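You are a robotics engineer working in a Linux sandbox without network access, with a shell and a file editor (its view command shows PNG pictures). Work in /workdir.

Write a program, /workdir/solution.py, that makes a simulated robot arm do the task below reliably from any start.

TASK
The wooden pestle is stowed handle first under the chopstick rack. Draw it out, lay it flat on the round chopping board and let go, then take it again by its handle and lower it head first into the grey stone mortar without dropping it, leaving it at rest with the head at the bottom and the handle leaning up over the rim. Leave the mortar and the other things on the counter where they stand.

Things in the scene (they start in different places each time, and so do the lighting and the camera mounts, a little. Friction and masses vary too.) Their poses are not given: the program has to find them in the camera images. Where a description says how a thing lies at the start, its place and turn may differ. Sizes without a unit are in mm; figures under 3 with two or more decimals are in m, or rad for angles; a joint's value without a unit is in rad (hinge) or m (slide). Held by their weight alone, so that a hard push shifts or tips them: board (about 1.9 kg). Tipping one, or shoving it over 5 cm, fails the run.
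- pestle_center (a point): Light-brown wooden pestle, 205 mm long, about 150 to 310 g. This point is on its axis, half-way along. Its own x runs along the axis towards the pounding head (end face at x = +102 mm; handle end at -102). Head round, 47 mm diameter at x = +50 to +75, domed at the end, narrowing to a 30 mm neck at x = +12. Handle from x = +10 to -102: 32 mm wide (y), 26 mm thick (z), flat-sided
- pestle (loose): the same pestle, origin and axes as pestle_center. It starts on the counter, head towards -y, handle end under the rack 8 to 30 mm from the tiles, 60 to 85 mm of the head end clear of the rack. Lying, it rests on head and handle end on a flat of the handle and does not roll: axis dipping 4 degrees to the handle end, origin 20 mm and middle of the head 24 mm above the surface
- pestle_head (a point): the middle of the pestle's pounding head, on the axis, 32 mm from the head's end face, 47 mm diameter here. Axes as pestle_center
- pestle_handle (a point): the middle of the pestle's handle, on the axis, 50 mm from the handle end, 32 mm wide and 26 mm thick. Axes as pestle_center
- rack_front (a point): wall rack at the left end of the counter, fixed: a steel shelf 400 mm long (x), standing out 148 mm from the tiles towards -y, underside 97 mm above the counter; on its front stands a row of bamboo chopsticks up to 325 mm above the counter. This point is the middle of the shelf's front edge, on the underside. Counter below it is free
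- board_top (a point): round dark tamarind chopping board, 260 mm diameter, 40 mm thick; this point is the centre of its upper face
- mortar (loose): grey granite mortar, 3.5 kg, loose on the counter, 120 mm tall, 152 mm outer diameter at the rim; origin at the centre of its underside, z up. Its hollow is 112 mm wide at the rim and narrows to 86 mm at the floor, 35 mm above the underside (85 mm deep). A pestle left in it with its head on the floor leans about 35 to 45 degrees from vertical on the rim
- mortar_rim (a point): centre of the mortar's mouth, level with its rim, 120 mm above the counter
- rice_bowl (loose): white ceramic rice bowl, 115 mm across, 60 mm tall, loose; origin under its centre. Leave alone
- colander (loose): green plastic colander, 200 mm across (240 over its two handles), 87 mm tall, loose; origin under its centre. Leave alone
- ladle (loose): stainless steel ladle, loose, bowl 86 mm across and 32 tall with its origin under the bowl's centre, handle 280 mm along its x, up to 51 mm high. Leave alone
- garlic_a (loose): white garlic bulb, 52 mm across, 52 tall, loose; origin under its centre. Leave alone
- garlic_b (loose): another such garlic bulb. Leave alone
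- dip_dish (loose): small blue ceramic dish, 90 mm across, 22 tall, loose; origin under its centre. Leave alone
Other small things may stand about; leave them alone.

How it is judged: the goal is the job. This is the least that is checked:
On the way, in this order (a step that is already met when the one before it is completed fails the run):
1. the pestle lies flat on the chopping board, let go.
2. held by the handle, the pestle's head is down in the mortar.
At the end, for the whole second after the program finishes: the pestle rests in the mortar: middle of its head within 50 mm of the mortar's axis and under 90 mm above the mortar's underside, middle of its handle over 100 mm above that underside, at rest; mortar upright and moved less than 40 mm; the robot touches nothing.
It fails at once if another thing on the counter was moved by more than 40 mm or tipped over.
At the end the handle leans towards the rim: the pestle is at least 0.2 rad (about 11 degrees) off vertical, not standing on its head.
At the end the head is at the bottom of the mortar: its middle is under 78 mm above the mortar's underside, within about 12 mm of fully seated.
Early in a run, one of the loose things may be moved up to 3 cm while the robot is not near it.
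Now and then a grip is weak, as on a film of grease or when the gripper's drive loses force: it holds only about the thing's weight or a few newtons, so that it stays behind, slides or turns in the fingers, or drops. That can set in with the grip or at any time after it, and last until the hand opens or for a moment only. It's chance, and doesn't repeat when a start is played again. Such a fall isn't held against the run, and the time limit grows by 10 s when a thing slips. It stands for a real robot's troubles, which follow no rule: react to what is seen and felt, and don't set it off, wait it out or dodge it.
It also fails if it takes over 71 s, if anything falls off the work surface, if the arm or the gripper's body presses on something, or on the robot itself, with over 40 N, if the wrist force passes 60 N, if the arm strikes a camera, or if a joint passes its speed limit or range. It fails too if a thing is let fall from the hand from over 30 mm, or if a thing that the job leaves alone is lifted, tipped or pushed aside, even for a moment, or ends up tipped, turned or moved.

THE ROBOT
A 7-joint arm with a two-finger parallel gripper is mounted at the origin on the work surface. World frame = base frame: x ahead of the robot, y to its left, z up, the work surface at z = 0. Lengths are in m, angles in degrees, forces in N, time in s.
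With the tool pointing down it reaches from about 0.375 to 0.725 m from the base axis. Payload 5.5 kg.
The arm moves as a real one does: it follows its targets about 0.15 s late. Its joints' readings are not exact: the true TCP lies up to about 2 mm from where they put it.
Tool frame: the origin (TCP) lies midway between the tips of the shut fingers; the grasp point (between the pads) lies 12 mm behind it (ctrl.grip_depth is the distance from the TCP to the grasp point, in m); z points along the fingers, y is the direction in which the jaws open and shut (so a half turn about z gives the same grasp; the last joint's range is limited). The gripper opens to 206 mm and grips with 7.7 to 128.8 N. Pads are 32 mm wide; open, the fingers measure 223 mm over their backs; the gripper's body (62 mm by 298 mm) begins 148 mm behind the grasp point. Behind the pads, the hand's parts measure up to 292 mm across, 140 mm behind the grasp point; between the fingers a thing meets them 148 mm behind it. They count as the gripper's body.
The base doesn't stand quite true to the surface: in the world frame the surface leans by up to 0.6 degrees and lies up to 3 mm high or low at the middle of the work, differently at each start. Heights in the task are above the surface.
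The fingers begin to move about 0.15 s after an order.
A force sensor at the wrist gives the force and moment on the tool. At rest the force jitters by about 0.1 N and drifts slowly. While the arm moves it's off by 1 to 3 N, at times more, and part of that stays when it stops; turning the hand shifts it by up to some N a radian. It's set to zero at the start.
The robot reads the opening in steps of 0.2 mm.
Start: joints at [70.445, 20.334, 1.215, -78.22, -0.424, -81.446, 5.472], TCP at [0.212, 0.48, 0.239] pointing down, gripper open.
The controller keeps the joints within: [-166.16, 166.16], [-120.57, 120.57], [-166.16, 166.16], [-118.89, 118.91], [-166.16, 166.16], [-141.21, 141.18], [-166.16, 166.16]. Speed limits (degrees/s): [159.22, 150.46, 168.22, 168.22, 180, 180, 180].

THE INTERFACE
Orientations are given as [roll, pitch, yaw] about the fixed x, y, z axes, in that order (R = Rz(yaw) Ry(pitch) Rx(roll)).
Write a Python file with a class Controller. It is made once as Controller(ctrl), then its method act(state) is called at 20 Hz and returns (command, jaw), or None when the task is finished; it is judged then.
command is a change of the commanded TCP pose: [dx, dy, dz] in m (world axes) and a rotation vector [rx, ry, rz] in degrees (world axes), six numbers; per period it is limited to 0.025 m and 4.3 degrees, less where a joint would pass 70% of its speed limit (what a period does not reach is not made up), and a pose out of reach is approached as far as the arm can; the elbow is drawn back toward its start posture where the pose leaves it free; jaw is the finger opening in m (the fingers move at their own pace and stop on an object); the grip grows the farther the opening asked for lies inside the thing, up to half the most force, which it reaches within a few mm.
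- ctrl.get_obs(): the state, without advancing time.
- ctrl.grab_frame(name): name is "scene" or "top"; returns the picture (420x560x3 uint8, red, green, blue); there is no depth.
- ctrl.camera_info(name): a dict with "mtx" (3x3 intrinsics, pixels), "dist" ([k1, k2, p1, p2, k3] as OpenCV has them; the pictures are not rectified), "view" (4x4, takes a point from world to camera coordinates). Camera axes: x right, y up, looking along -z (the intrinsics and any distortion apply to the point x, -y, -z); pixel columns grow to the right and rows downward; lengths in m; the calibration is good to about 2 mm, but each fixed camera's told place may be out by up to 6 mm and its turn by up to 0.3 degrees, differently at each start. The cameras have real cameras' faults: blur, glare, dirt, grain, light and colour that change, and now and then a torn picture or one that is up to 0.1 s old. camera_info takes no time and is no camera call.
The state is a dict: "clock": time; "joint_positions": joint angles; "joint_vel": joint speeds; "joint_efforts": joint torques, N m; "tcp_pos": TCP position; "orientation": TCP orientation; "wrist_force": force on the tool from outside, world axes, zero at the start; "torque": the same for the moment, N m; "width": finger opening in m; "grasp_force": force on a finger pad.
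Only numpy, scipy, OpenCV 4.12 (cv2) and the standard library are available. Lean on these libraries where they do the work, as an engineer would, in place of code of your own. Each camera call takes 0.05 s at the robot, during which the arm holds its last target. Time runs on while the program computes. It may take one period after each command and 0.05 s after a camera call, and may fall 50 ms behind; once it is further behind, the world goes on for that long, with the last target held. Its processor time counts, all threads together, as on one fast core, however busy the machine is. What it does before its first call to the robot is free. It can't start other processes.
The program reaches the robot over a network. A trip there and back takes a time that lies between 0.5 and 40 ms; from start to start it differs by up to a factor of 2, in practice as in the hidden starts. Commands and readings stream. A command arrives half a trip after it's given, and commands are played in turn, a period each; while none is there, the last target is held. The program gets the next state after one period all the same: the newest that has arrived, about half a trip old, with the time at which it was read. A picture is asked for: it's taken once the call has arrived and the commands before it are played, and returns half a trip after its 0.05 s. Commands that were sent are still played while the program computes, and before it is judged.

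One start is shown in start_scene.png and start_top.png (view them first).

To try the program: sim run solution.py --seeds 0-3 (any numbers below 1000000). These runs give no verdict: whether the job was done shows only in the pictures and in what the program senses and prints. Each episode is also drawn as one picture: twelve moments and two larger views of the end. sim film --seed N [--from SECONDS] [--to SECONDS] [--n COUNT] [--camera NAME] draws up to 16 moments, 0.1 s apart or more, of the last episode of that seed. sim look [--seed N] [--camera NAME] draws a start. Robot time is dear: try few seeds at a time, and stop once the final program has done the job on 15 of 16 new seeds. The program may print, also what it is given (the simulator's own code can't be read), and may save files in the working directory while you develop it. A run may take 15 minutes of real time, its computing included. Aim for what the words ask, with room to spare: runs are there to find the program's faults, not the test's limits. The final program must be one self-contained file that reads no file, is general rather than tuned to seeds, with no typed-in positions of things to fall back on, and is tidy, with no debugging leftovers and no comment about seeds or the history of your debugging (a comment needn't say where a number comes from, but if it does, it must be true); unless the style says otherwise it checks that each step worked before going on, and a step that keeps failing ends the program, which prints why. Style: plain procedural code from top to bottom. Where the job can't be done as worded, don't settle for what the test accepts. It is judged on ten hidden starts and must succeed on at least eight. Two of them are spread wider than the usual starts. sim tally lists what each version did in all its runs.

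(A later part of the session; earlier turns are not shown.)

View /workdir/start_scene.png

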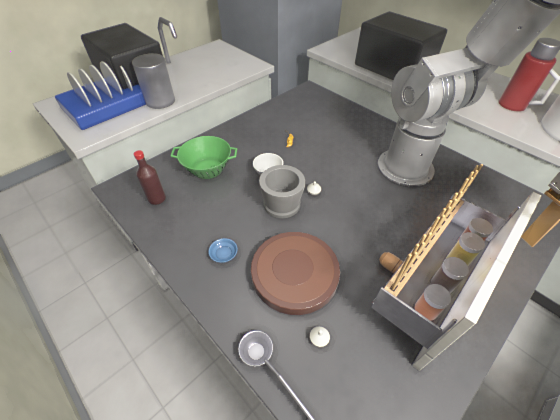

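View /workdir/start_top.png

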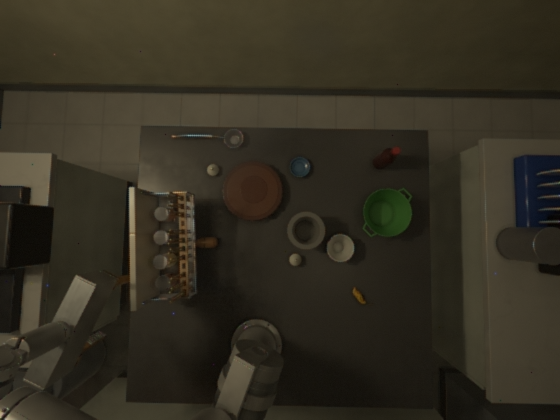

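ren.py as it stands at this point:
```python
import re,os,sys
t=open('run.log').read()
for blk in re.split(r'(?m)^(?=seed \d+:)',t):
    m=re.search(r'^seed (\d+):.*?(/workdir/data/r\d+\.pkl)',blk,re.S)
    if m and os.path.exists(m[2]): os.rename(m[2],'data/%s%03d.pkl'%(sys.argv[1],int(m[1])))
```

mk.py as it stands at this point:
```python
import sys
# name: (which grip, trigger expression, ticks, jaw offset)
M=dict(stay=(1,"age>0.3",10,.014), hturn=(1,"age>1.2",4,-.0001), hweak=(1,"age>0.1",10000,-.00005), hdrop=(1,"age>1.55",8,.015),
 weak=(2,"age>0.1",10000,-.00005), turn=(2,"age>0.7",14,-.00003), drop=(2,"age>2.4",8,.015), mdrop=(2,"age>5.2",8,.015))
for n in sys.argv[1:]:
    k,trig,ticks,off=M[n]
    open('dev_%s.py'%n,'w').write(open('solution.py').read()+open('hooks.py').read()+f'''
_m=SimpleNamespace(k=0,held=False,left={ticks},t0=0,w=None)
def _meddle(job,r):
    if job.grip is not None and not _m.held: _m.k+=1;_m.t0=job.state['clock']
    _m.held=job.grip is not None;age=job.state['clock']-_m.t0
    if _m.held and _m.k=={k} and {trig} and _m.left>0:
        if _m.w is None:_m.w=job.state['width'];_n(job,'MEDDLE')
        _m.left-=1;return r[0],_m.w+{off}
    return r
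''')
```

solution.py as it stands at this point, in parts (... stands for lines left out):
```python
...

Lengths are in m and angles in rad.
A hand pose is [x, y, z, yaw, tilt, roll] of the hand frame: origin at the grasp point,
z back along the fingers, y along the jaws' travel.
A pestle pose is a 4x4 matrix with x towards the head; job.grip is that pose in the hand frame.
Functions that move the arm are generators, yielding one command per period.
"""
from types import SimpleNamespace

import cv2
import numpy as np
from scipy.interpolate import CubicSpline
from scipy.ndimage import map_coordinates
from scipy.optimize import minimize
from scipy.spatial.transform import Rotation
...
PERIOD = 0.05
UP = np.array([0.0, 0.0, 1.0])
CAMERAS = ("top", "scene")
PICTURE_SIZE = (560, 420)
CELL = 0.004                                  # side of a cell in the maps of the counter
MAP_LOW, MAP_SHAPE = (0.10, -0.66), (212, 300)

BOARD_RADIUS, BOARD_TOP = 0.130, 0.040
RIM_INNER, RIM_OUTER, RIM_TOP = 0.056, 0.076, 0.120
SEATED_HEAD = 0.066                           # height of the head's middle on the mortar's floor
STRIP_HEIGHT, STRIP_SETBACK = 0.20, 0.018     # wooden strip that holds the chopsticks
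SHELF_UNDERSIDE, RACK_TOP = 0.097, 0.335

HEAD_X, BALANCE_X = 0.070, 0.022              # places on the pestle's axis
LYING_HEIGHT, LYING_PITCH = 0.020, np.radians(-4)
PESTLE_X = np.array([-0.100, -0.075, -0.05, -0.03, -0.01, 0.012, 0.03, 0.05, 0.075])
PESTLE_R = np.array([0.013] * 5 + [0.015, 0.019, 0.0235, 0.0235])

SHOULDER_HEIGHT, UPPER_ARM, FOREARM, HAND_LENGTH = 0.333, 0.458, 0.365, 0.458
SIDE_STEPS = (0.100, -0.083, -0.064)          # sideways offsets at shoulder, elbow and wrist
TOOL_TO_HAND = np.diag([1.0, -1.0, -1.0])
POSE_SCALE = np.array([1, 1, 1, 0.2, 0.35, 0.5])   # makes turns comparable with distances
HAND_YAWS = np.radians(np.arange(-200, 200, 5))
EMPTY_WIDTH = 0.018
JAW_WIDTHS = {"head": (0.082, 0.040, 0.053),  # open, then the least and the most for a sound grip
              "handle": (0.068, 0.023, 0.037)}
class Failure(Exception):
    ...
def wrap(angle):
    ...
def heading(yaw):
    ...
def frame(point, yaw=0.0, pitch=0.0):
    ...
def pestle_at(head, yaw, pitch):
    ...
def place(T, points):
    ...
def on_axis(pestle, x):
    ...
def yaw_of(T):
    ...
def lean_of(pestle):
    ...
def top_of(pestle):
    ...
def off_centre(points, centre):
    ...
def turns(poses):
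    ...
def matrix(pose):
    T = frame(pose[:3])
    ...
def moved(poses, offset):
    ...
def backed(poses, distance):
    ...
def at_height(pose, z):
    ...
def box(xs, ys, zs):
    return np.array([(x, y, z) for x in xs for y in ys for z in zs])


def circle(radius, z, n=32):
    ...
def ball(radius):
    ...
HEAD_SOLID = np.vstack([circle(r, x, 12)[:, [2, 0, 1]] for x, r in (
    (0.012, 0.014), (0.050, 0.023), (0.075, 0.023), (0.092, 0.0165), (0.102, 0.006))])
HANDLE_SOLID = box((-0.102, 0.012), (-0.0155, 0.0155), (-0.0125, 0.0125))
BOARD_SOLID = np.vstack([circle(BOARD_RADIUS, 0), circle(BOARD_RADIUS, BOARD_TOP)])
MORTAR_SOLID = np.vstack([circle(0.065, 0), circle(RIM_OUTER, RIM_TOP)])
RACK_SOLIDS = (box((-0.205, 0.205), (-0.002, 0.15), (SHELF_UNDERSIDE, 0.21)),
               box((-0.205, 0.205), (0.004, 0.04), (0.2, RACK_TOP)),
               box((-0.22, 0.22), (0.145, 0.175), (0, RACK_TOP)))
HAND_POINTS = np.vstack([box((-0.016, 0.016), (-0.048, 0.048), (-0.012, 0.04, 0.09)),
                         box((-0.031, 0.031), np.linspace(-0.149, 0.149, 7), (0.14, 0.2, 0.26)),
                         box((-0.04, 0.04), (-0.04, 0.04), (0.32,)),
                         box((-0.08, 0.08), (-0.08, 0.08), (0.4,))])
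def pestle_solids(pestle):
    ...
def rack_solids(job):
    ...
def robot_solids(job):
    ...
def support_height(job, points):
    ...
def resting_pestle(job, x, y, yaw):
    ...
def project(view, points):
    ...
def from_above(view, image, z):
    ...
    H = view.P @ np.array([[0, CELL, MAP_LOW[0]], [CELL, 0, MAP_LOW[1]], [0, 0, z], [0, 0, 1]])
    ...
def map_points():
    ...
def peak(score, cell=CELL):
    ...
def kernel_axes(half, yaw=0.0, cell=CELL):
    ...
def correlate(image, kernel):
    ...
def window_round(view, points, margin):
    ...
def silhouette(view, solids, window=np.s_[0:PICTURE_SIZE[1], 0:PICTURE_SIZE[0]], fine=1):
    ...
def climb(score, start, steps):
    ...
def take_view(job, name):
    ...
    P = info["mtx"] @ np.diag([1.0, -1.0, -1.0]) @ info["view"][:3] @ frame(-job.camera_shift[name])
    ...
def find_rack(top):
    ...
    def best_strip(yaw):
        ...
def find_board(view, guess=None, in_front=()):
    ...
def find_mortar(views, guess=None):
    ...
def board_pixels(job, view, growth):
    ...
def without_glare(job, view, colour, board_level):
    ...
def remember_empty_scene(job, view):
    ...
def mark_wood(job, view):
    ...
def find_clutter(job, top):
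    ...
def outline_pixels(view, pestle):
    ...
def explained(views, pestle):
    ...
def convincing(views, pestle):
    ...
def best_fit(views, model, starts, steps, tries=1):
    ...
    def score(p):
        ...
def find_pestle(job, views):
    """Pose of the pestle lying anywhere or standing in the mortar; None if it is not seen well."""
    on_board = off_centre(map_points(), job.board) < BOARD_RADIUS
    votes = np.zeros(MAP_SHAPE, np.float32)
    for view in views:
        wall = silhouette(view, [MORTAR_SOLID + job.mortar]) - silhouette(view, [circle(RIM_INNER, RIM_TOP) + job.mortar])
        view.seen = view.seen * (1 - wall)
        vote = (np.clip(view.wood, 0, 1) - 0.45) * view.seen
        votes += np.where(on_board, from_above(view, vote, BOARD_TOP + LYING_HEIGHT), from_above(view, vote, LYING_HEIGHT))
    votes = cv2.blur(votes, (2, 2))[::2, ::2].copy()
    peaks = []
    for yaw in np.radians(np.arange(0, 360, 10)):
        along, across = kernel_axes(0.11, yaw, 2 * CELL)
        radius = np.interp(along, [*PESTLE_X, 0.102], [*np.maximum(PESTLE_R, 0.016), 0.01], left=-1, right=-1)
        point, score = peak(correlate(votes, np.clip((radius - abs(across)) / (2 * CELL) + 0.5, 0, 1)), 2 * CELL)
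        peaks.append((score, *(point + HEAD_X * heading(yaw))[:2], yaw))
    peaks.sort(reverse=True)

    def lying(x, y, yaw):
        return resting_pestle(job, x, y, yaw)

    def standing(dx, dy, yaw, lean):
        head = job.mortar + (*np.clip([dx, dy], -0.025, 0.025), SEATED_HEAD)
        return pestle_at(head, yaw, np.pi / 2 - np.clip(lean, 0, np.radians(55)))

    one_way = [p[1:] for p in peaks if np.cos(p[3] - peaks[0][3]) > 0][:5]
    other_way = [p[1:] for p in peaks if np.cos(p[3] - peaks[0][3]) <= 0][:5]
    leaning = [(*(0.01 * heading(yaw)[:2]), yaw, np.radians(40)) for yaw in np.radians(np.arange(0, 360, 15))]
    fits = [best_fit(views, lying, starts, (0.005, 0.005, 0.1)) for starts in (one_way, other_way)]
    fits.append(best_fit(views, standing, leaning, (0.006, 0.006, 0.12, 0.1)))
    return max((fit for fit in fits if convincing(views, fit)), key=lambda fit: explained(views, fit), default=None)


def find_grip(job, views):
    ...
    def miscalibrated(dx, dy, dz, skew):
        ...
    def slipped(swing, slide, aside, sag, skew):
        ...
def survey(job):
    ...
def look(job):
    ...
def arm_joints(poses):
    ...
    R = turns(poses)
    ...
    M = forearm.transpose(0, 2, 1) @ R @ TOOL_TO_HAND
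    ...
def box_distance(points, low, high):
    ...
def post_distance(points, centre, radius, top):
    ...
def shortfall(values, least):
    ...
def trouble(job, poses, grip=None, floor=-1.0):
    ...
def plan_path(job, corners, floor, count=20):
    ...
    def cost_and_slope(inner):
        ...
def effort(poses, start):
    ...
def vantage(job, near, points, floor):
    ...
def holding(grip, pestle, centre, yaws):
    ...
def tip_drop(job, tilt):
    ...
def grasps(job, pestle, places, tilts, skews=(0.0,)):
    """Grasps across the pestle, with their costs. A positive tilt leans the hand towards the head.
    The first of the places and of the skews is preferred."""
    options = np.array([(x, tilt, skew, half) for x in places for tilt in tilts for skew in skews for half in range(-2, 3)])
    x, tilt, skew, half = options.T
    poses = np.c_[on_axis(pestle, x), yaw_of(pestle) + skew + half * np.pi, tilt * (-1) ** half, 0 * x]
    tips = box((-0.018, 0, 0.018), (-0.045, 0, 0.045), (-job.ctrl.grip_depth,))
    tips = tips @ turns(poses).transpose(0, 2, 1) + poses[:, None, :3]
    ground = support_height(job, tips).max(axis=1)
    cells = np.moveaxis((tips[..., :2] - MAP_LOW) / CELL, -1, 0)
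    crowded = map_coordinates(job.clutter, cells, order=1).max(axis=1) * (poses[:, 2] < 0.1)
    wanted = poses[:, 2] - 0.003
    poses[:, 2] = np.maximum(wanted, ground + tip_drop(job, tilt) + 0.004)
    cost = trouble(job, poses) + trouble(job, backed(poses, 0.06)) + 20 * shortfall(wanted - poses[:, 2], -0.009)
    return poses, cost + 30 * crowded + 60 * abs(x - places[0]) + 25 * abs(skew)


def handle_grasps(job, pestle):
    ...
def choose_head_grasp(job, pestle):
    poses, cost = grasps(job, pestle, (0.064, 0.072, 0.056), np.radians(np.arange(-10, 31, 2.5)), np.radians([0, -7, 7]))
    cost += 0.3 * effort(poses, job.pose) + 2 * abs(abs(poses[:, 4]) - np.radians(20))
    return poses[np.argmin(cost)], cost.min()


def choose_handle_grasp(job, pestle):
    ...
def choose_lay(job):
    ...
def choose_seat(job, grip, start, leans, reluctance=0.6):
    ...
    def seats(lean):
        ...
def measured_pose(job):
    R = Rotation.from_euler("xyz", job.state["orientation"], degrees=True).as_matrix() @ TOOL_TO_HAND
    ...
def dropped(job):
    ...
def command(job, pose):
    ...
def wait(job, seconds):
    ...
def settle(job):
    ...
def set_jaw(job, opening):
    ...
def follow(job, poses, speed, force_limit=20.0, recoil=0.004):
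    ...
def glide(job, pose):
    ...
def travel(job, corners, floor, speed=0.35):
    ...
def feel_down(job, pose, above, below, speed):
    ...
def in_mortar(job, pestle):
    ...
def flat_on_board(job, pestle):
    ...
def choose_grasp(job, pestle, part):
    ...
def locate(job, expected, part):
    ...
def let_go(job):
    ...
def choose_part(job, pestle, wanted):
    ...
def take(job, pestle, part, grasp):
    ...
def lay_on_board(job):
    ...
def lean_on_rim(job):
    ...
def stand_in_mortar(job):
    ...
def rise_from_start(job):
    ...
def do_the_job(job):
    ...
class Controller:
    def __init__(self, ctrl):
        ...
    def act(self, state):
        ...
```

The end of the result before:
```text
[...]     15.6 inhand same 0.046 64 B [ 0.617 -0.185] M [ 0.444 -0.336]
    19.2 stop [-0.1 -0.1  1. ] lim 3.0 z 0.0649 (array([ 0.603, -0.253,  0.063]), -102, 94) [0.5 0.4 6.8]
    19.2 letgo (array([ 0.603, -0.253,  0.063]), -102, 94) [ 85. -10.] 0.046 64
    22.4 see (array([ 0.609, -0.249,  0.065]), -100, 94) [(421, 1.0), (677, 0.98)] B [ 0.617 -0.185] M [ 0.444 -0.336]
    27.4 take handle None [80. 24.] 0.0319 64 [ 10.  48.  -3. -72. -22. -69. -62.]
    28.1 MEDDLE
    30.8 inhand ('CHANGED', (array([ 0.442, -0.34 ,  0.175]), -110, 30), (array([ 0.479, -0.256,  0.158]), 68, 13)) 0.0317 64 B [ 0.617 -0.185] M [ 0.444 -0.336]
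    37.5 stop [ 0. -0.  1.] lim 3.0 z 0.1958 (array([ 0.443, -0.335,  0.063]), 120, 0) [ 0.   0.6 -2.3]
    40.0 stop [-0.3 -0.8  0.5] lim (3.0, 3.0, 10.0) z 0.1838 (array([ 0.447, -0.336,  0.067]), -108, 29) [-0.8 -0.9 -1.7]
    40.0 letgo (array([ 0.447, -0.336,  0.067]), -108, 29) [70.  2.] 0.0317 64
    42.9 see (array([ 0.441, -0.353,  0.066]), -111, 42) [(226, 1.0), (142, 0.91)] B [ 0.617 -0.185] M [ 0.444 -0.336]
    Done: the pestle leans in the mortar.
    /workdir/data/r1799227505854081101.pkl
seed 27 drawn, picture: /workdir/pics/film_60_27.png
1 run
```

```bash
cd /workdir; sed -i 's/hturn=(1,"age>1.2",4,-.0001)/hturn=(1,"age>1.1",12,.0007)/; s/hweak=(1,"age>0.1",10000,-.00005)/hweak=(1,"age>0.6",10000,.0007)/' mk.py; python3 mk.py hturn hweak; (sim run dev_hturn.py --seeds 16; sim run dev_hweak.py --seeds 26) > run.log; python3 ren.py g; cut -c1-190 run.log; awk 'length>120' solution.py | wc -l; wc -l solution.py; sed -n '/^# -* moving/,$p' solution.py
```

```text
seed 16: ran (42.74 s, 2.8 s of it while the program computed)
  peaks (forces smoothed over 0.04 s; joint_speed as a share of its limit): {'wrist_N': 14.15, 'joint_speed': 0.57}
  printed:
    0.0 see (array([0.504, 0.21 , 0.025]), -59, 94) [(193, 1.0), (347, 0.98)] B [ 0.615 -0.03 ] M [ 0.6   -0.248]
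    5.8 see (array([0.504, 0.209, 0.025]), -59, 94) [(195, 1.0), (406, 0.97)] B [ 0.606 -0.047] M [ 0.6   -0.248]
    11.9 take head None [121. -25.] 0.0456 64 [   3.   41.   10.  -84.   19.  -65. -120.]
    13.1 MEDDLE
    15.3 inhand ('CHANGED', (array([ 0.631, -0.113,  0.105]), -70, 94), (array([ 0.628, -0.107,  0.101]), -71, 107)) 0.0456 64 B [ 0.606 -0.047] M [ 0.6   -0.248]
    19.5 stop [-0.  -0.2  1. ] lim 3.0 z 0.0674 (array([ 0.63 , -0.112,  0.068]), -70, 94) [ 2.   2.2 -0.3]
    19.5 letgo (array([ 0.63 , -0.112,  0.068]), -70, 94) [110. -25.] 0.0456 64
    23.3 see (array([ 0.631, -0.109,  0.065]), -70, 94) [(423, 0.99), (899, 0.95)] B [ 0.606 -0.047] M [ 0.6   -0.248]
    28.3 take handle None [110.  24.] 0.0319 64 [ 29.  38.  -9. -94. -24. -51. -72.]
    31.8 inhand same 0.0319 64 B [ 0.606 -0.047] M [ 0.6   -0.248]
    36.2 stop [0.  0.2 1. ] lim 3.0 z 0.1792 (array([ 0.598, -0.251,  0.067]), -110, 30) [ 0.4  1.6 -3.7]
    38.1 stop [-0.5 -0.5  0.7] lim (3.0, 3.0, 10.0) z 0.1705 (array([ 0.597, -0.254,  0.073]), -110, 39) [ 0.1  1.  -3.7]
    38.1 letgo (array([ 0.597, -0.254,  0.073]), -110, 39) [ 70. -31.] 0.0319 64
    40.8 see (array([ 0.586, -0.263,  0.066]), -116, 44) [(309, 0.98), (211, 0.94)] B [ 0.606 -0.047] M [ 0.6   -0.248]
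    Done: the pestle leans in the mortar.
    /workdir/data/r1799227608920899011.pkl
seed 16 drawn, picture: /workdir/pics/film_61_16.png
1 run
seed 26: ran (40.63 s, 3.13 s of it while the program computed)
  peaks (forces smoothed over 0.04 s; joint_speed as a share of its limit): {'wrist_N': 12.71, 'joint_speed': 0.47}
  printed:
    0.0 see (array([0.475, 0.292, 0.025]), -88, 94) [(191, 1.0), (413, 1.0)] B [0.556 0.069] M [ 0.416 -0.204]
    4.5 see (array([0.475, 0.292, 0.025]), -87, 94) [(191, 1.0), (454, 1.0)] B [0.556 0.069] M [ 0.412 -0.208]
    9.9 take head None [ 93. -20.] 0.0456 64 [  18.   32.    4. -100.   25.  -44.  -89.]
    10.5 MEDDLE
    12.9 inhand ('CHANGED', (array([0.556, 0.001, 0.106]), -90, 94), (array([0.557, 0.004, 0.106]), -89, 110)) 0.0465 9 B [0.574 0.08 ] M [ 0.412 -0.208]
    18.1 stop [-0.1 -0.3  0.9] lim 3.0 z 0.0666 (array([0.572, 0.01 , 0.067]), -90, 94) [-0.1  1.  -1. ]
    18.1 letgo (array([0.572, 0.01 , 0.067]), -90, 94) [ 90. -20.] 0.0465 9
    21.5 see (array([0.572, 0.011, 0.065]), -89, 94) [(414, 0.99), (913, 0.97)] B [0.574 0.08 ] M [ 0.416 -0.208]
    26.5 take handle None [91. 24.] 0.0317 64 [ 34.  46.  -2. -76. -20. -72. -50.]
    30.3 inhand same 0.0317 64 B [0.574 0.08 ] M [ 0.416 -0.204]
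    34.6 stop [0.1 0.1 1. ] lim 3.0 z 0.1806 (array([ 0.416, -0.208,  0.068]), -95, 30) [-1.1 -0.8  6.5]
    35.9 stop [-0.3 -0.6  0.7] lim (3.0, 3.0, 10.0) z 0.1768 (array([ 0.415, -0.21 ,  0.074]), -95, 35) [-0.3  1.  -1.1]
    35.9 letgo (array([ 0.415, -0.21 ,  0.074]), -95, 35) [ 85. -36.] 0.0317 64
    38.6 see (array([ 0.414, -0.224,  0.066]), -91, 44) [(294, 1.0), (311, 0.97)] B [0.574 0.08 ] M [ 0.412 -0.204]
    Done: the pestle leans in the mortar.
    /workdir/data/r1799227664216046222.pkl
seed 26 drawn, picture: /workdir/pics/film_62_26.png
1 run
4
1059 solution.py
# ---------------------------------------------------------------- moving

def measured_pose(job):
    R = Rotation.from_euler("xyz", job.state["orientation"], degrees=True).as_matrix() @ TOOL_TO_HAND
    pose = np.r_[job.state["tcp_pos"] + job.ctrl.grip_depth * R[:, 2], Rotation.from_matrix(R).as_euler("ZYX")]
    q = np.radians(job.state["joint_positions"])
    rough = q[0] + 0.7 * q[2] - q[6]
    pose[3] = rough + wrap(pose[3] - rough)
    return pose


def dropped(job):
    return job.grip is not None and job.state["width"] < EMPTY_WIDTH


def command(job, pose):
    shift = backed(pose, -job.ctrl.grip_depth) - backed(job.pose, -job.ctrl.grip_depth)
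    turn = Rotation.from_matrix(turns(pose) @ turns(job.pose).T).as_rotvec(degrees=True)
    job.pose = pose
    yield np.r_[shift[:3], turn], job.jaw


def wait(job, seconds):
    for _ in range(round(seconds / PERIOD)):
        yield np.zeros(6), job.jaw


def settle(job):
    """Wait for the arm to stop; True if it stands where it was sent."""
    yield from wait(job, 0.2)
    for _ in range(12):
        if np.abs(job.state["joint_vel"]).max() < 2.5:
            break
        yield from wait(job, PERIOD)
    actual = measured_pose(job)
    if np.linalg.norm((actual - job.pose) * POSE_SCALE) < 0.007:
        return True
    job.pose = actual
    return False


def set_jaw(job, opening):
    job.jaw = opening
    yield from wait(job, 0.25)
    for _ in range(20):
        before = job.state["width"]
        yield from wait(job, 0.1)
        if abs(job.state["width"] - before) < 0.001:
            break


def follow(job, poses, speed, force_limit=20.0, recoil=0.004):
    """Move smoothly through the poses. Returns False, having stopped, on losing the pestle or on
    a contact; job.push is then the direction of the force, to which the hand has given way."""
    poses = np.vstack([job.pose, poses])
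    path = CubicSpline(np.linspace(0, 1, len(poses)), poses, bc_type="natural")(np.linspace(0, 1, 80))
    steps = np.diff(path, axis=0)
    joint_steps = abs(np.diff(arm_joints(path)[0], axis=0))
    times = np.max([np.linalg.norm(steps[:, :3], axis=1) / speed,
                    np.linalg.norm(steps[:, 3:], axis=1) / min(np.radians(75), 6 * speed),
                    (joint_steps / np.radians([70, 70, 75, 85, 85, 95])).max(axis=1)], axis=0)
    times = np.r_[0, np.cumsum(times + 1e-6)]
    ramp = np.hanning(2 + int(np.clip(50 * speed, 2, 11)))
    progress = np.convolve(np.ones(int(times[-1] / PERIOD) + 1), ramp).cumsum()
    if speed < 0.1:
        # The arm trails its target, so a careful move is watched until it has caught up.
        progress = np.pad(progress, (0, 6), mode="edge")
    first_load = job.state["wrist_force"] - job.free_force
    for t in progress / progress[-1] * times[-1]:
        yield from command(job, np.array([np.interp(t, times, c) for c in path.T]))
        load = job.state["wrist_force"] - job.free_force
        growing = np.linalg.norm(load) > np.linalg.norm(first_load) + 1
        if growing and np.linalg.norm((load - first_load) / force_limit) > 1:
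            job.push = load / np.linalg.norm(load)
            yield from glide(job, moved(measured_pose(job), recoil * job.push))
            return False
        if dropped(job):
            yield from settle(job)
            return False
    return True


def glide(job, pose):
    """Go to a nearby pose as fast as the commands allow, and stop there."""
    count = int(np.linalg.norm((pose - job.pose) * POSE_SCALE) / 0.018) + 1
    for between in np.linspace(job.pose, pose, count + 1)[1:]:
        yield from command(job, between)
    yield from wait(job, 0.15)
    yield from settle(job)


def travel(job, corners, floor, speed=0.35):
    """Go to the last of the corners on a planned path; True on arriving."""
    goal = corners[-1]
    overhead = [at_height(job.pose, 0.37), at_height(goal, 0.37), goal]
    for route in (corners, overhead):
        path = plan_path(job, [job.pose, *route], floor)
        costs = trouble(job, path, job.grip)
        if costs.max() < min(max(costs[0], costs[-1]) + 6, 60):
            arrived = yield from follow(job, path[1:], speed)
            if arrived and not (yield from settle(job)):
                arrived = (yield from follow(job, [goal], 0.1)) and (yield from settle(job))
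            if arrived:
                job.free_force = job.state["wrist_force"].copy()
            return arrived
    raise Failure("no clear path was found for the arm")


def feel_down(job, pose, above, below, speed):
    """Go briskly to just above pose, then creep down until a touch or until below it.
    Returns how far above pose the hand has stopped."""
    if (yield from follow(job, [moved(pose, above * UP)], 0.055, 7.0)):
        yield from follow(job, [moved(pose, -below * UP)], speed, 3.0)
    return measured_pose(job)[2] - pose[2]


# ---------------------------------------------------------------- the job

def in_mortar(job, pestle):
    head = on_axis(pestle, HEAD_X)
    return off_centre(head, job.mortar) < 0.04 and head[2] < SEATED_HEAD + 0.012


def flat_on_board(job, pestle):
    ends = on_axis(pestle, np.array([-0.1, 0.075]))
    return off_centre(ends, job.board).max() < BOARD_RADIUS - 0.005 and abs(pestle[2, 0]) < 0.15


def choose_grasp(job, pestle, part):
    return (choose_head_grasp if part == "head" else choose_handle_grasp)(job, pestle)


def locate(job, expected, part):
    """Get the arm out of the cameras' way, near the next grasp if there is one, and find the pestle."""
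    near = job.pose
    if part is not None:
        grasp, cost = choose_grasp(job, expected, part)
        if cost < 40:
            near = backed(grasp, 0.1)
    points = on_axis(expected, np.linspace(-0.1, 0.1, 5))
    points = points[place(np.linalg.inv(job.rack), points)[:, 1] < 0.03]
    points = np.vstack([points, on_axis(expected, 0.1), job.mortar + RIM_TOP * UP])
    whole_counter = box(np.linspace(0.3, 0.75, 4), np.linspace(-0.45, 0.25, 6), (0.03,))
    floor = max(RIM_TOP, top_of(expected) + 0.02)
    for wanted in (points, points, whole_counter):
        goal = vantage(job, near, wanted, floor)
        height = max(job.pose[2], goal[2])
        yield from travel(job, [at_height(job.pose, height), at_height(goal, height), goal], floor)
        pestle = find_pestle(job, look(job))
        if pestle is not None:
            return pestle
    raise Failure("the pestle is not to be seen")


def let_go(job):
    """Open the hand and draw it back; returns where the pestle was last believed to be."""
    pestle = matrix(measured_pose(job)) @ job.grip
    if dropped(job):
        pestle = resting_pestle(job, *on_axis(pestle, HEAD_X)[:2], yaw_of(pestle))
    job.grip = None
    yield from set_jaw(job, max(job.state["width"] + 0.028, 0.06))
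    yield from follow(job, [backed(job.pose, 0.06)], 0.2)
    return pestle


def choose_part(job, pestle, wanted):
    """The part to grip and the grasp: the wanted part, unless a slip has left it hard to get at."""
    grasp, cost = choose_grasp(job, pestle, wanted)
    part = wanted
    if cost > 30:
        other = "head" if wanted == "handle" else "handle"
        other_grasp, other_cost = choose_grasp(job, pestle, other)
        if other_cost < cost - 10:
            part, grasp, cost = other, other_grasp, other_cost
    if cost > 60:
        raise Failure("the pestle lies where it cannot be gripped")
    return part, grasp


def take(job, pestle, part, grasp):
    """Grip the pestle by its "head" or "handle". Returns None, or what went wrong."""
    opening, narrowest, widest = JAW_WIDTHS[part]
    job.jaw = opening
    if not (yield from travel(job, [backed(grasp, 0.06)], top_of(pestle) + 0.01)):
        return f"the arm did not get to the {part}"
    if (yield from feel_down(job, grasp, 0.006, 0.0, 0.008)) > 0.012:
        problem = f"the fingers struck something by the {part}"
    else:
        problem = f"the grip on the {part} was not sound"
        for _ in range(2):
            yield from set_jaw(job, 0.0)
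            fits = narrowest < job.state["width"] < widest
            if fits and job.state["grasp_force"] > 30:
                job.grip = np.linalg.inv(matrix(measured_pose(job))) @ pestle
                return None
            yield from set_jaw(job, opening)
            if not fits:
                break
    yield from follow(job, [backed(job.pose, 0.06)], 0.15)
    return problem


def lay_on_board(job):
    """Carry the held pestle to the board and rest it there. Returns None, or what went wrong."""
    yield from follow(job, [moved(job.pose, 0.036 * UP)], 0.12)
    for _ in range(5):
        if dropped(job):
            break
        lay, board = choose_lay(job), job.board
        corners = [moved(lay, 0.04 * UP)]
        depth = place(np.linalg.inv(job.rack), on_axis(matrix(job.pose) @ job.grip, PESTLE_X))[:, 1].max()
        if depth > 0:
            corners.insert(0, moved(job.pose, -depth * job.rack[:3, 1] + 0.02 * UP))
        if not (yield from travel(job, corners, 0.058, 0.2)):
            continue
        # From here the cameras show that the pestle has slipped but not well by how much,
        # so a slip only calls for more care, and is then measured by touch.
        slipped = find_grip(job, look(job)) is not job.grip
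        if job.board is not board:
            lay = moved(lay, job.board - board)
            if not (yield from travel(job, [moved(lay, 0.04 * UP)], 0.058, 0.2)):
                continue
        early = yield from feel_down(job, lay, 0.024 if slipped else 0.01, 0.008, 0.01)
        if dropped(job):
            break
        if early < 0.016:
            return None
        # The free end has touched first, so it hangs lower than was thought.
        job.grip = frame((0, 0, 0), 0, np.sign(job.grip[0, 3]) * early / 0.16) @ job.grip
    if dropped(job):
        return "the pestle slipped from the hand on the way to the board"
    raise Failure("the pestle cannot be brought down flat on the board")


def lean_on_rim(job):
    """Swing the held pestle about its head until it touches the rim."""
    pestle = matrix(job.pose) @ job.grip
    head, start = on_axis(pestle, HEAD_X), lean_of(pestle)
    for end, speed, limit in ((np.radians(27), 0.08, 5.0), (np.radians(44), 0.02, 3.0)):
        if start < end - 0.03:
            arc = [holding(job.grip, pestle_at(head, 0, np.pi / 2 - lean), head, job.pose[3:4])[0]
                   for lean in np.linspace(start, end, 5)[1:]]
            if not (yield from follow(job, arc, speed, (limit, limit, 10.0), 0.001)):
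                break
            start = end


def stand_in_mortar(job):
    """Carry the held pestle to the mortar and seat it there. Returns None, or what went wrong."""
    yield from follow(job, [moved(job.pose, (0.04 + 0.07 * (job.pose[2] > RIM_TOP)) * UP)], 0.15)
    first_grip, leans, nudge = job.grip, [30], np.zeros(3)
    for _ in range(3):
        if dropped(job):
            break
        hover = moved(choose_seat(job, job.grip, job.pose, leans)[0], 0.11 * UP)
        risen = at_height(job.pose, hover[2] - 0.03)
        risen[4] = (job.pose[4] + hover[4]) / 2
        yield from travel(job, [risen, hover], 0.1, 0.25)
        if dropped(job):
            break
        seen_grip = find_grip(job, look(job))
        if seen_grip is not job.grip:
            # It has slipped: take it in at about the lean it has, which also suits one hanging loose.
            job.grip, leans, nudge = seen_grip, list(range(0, 31, 3)), np.zeros(3)
        seat = moved(choose_seat(job, job.grip, moved(job.pose, -0.11 * UP), leans, 3.0)[0], nudge)
        if np.linalg.norm((moved(seat, 0.11 * UP) - job.pose) * POSE_SCALE) > 0.006:
            if not (yield from travel(job, [moved(seat, 0.11 * UP)], 0.1, 0.2)):
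                continue
        early = yield from feel_down(job, seat, 0.013 if job.grip is first_grip else 0.022, 0.015, 0.013)
        if dropped(job):
            break
        if early < 0.02:
            yield from lean_on_rim(job)
            return None
        nudge = nudge + 0.01 * job.push * (1, 1, 0)
        yield from follow(job, [at_height(job.pose, seat[2] + 0.11)], 0.12)
    if dropped(job):
        return "the pestle slipped from the hand on the way to the mortar"
    yield from lay_on_board(job)
    return "the pestle's head did not get down to the mortar's floor"


def rise_from_start(job):
    """Rise above the rack before narrowing the jaws, since the tiles may stand between the fingers."""
    for _ in range(3):
        if (yield from follow(job, [at_height(job.pose, RACK_TOP + 0.035)], 0.3, 12.0)):
            job.jaw = JAW_WIDTHS["head"][0]
            yield from wait(job, 0.2)
            return
    raise Failure("the hand cannot rise from its start")


def do_the_job(job):
    job.pose, job.jaw = measured_pose(job), job.state["width"]
    pestle = survey(job)
    yield from rise_from_start(job)

    # Each round looks at the pestle, which checks the round before, and does what is due next.
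    laid = seated = False
    part, problem = "head", None
    for _ in range(8):
        pestle = yield from locate(job, pestle, None if seated else part)
        if seated and in_mortar(job, pestle) and lean_of(pestle) > np.radians(15):
            print("Done: the pestle leans in the mortar.")
            return
        laid, seated = laid or flat_on_board(job, pestle), False

        part, grasp = choose_part(job, pestle, "handle" if laid else "head")
        problem = yield from take(job, pestle, part, grasp)
        if problem is None:
            if laid and part == "handle":
                problem = yield from stand_in_mortar(job)
                seated = problem is None
            else:
                problem = yield from lay_on_board(job)
            pestle = yield from let_go(job)
        if problem is None:
            part = "handle"
        else:
            print(f"Trying again: {problem}.")
    raise Failure(problem or "the pestle does not stay where it is put")


class Controller:
    def __init__(self, ctrl):
        self.job = SimpleNamespace(
            ctrl=ctrl, state=None,
            pose=None, jaw=None, grip=None,             # commanded hand pose and opening; held pestle
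            free_force=np.zeros(3), push=np.zeros(3),   # wrist force clear of contact; last contact
            rack=None, board=None, mortar=None, clutter=np.zeros(MAP_SHAPE),
            camera_shift={}, empty_scene={})
        self.steps = do_the_job(self.job)

    def act(self, state):
        self.job.state = state
        try:
            return next(self.steps, None)
        except Failure as why:
            print(f"Giving up: {why}.")
            return None
```

```bash
cd /workdir; python3 - <<'E'
s=open('solution.py').read()
def rep(a,b):
    global s
    assert a in s,a
    s=s.replace(a,b)
rep("SHELF_UNDERSIDE, RACK_TOP = 0.097, 0.335\n","SHELF_UNDERSIDE, RACK_TOP = 0.097, 0.335\nOVER_RACK = RACK_TOP + 0.035                  # height at which the hand passes over everything\nMORTAR_HOVER = 0.11                           # how far above its seat the pestle clears the rim\n")
rep("at_height(job.pose, 0.37), at_height(goal, 0.37)","at_height(job.pose, OVER_RACK), at_height(goal, OVER_RACK)")
rep("at_height(job.pose, RACK_TOP + 0.035)","at_height(job.pose, OVER_RACK)")
rep("    yield from follow(job, [moved(job.pose, (0.04 + 0.07 * (job.pose[2] > RIM_TOP)) * UP)], 0.15)\n","    lift = MORTAR_HOVER if job.pose[2] > RIM_TOP else 0.04\n    yield from follow(job, [moved(job.pose, lift * UP)], 0.15)\n")
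s=s.replace("0.11 * UP","MORTAR_HOVER * UP").replace("seat[2] + 0.11","seat[2] + MORTAR_HOVER")
rep("def measured_pose(job):\n",'def measured_pose(job):\n    """The hand\'s actual pose, its yaw on the turn that the last joint is on."""\n')
rep("""        wall = silhouette(view, [MORTAR_SOLID + job.mortar]) - silhouette(view, [circle(RIM_INNER, RIM_TOP) + job.mortar])
""","""        mouth = silhouette(view, [circle(RIM_INNER, RIM_TOP) + job.mortar])
        wall = silhouette(view, [MORTAR_SOLID + job.mortar]) - mouth
""")
rep("""        votes += np.where(on_board, from_above(view, vote, BOARD_TOP + LYING_HEIGHT), from_above(view, vote, LYING_HEIGHT))
""","""        votes += np.where(on_board, from_above(view, vote, BOARD_TOP + LYING_HEIGHT),
                          from_above(view, vote, LYING_HEIGHT))
""")
rep("""    options = np.array([(x, tilt, skew, half) for x in places for tilt in tilts for skew in skews for half in range(-2, 3)])
    x, tilt, skew, half = options.T
""","""    x, tilt, skew, half = np.array(list(product(places, tilts, skews, range(-2, 3)))).T
""")
rep("from types import","from itertools import product\nfrom types import")
rep("    return np.array([(x, y, z) for x in xs for y in ys for z in zs])","    return np.array(list(product(xs, ys, zs)))")
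rep("""    poses, cost = grasps(job, pestle, (0.064, 0.072, 0.056), np.radians(np.arange(-10, 31, 2.5)), np.radians([0, -7, 7]))
""",'''    """The grasp on the head, leaning away from the rack as far as is needed and in reach."""
    tilts, skews = np.radians(np.arange(-10, 31, 2.5)), np.radians([0, -7, 7])
    poses, cost = grasps(job, pestle, (0.064, 0.072, 0.056), tilts, skews)
''')
open('solution.py','w').write(s)
E
awk 'length>120' solution.py; grep -E "^def " solution.py | cut -d'(' -f1 | sort | uniq -d; python3 -m pyflakes solution.py 2>&1 | head; python3 mock2.py 3 | cut -c1-100; sim run solution.py --seeds 1000-1007 | tee fin.log | grep -v drawn
```

```text
Done: the pestle leans in the mortar.
SEED 3 t 35.2 vmax 0.72 err 0.0 [ 70.  52.  12. 103.  37. 120. 141.] [48. 46.] [('head', 2.9, [92.0,
seed 1000: ran (41.02 s, 2.83 s of it while the program computed)
  peaks (forces smoothed over 0.04 s; joint_speed as a share of its limit): {'wrist_N': 9.92, 'joint_speed': 0.53}
  printed:
    Done: the pestle leans in the mortar.
seed 1001: ran (41.98 s, 3.02 s of it while the program computed)
  peaks (forces smoothed over 0.04 s; joint_speed as a share of its limit): {'wrist_N': 11.16, 'joint_speed': 0.5}
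  printed:
    Done: the pestle leans in the mortar.
seed 1002: ran (41.28 s, 3.42 s of it while the program computed)
  peaks (forces smoothed over 0.04 s; joint_speed as a share of its limit): {'wrist_N': 19.8, 'joint_speed': 0.43}
  printed:
    Done: the pestle leans in the mortar.
seed 1003: ran (42.15 s, 3.0 s of it while the program computed)
  peaks (forces smoothed over 0.04 s; joint_speed as a share of its limit): {'wrist_N': 15.32, 'joint_speed': 0.56}
  printed:
    Done: the pestle leans in the mortar.
seed 1004: ran (40.19 s, 2.84 s of it while the program computed)
  peaks (forces smoothed over 0.04 s; joint_speed as a share of its limit): {'wrist_N': 12.06, 'joint_speed': 0.51}
  printed:
    Done: the pestle leans in the mortar.
seed 1005: ran (43.16 s, 3.27 s of it while the program computed)
  peaks (forces smoothed over 0.04 s; joint_speed as a share of its limit): {'wrist_N': 11.92, 'joint_speed': 0.6}
  printed:
    Done: the pestle leans in the mortar.
seed 1006: ran (41.5 s, 3.24 s of it while the program computed)
  peaks (forces smoothed over 0.04 s; joint_speed as a share of its limit): {'wrist_N': 9.06, 'joint_speed': 0.52}
  printed:
    Done: the pestle leans in the mortar.
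seed 1007: ran (69.85 s, 5.42 s of it while the program computed)
  peaks (forces smoothed over 0.04 s; joint_speed as a share of its limit): {'wrist_N': 7.54, 'joint_speed': 0.6}
  printed:
    Trying again: the grip on the handle was not sound.
    Trying again: the grip on the handle was not sound.
    Trying again: the grip on the handle was not sound.
    Trying again: the grip on the handle was not sound.
    Trying again: the grip on the handle was not sound.
    Trying again: the grip on the handle was not sound.
    Trying again: the grip on the handle was not sound.
    Trying again: the grip on the handle was not sound.
    Giving up: the grip on the handle was not sound.
8 run
```

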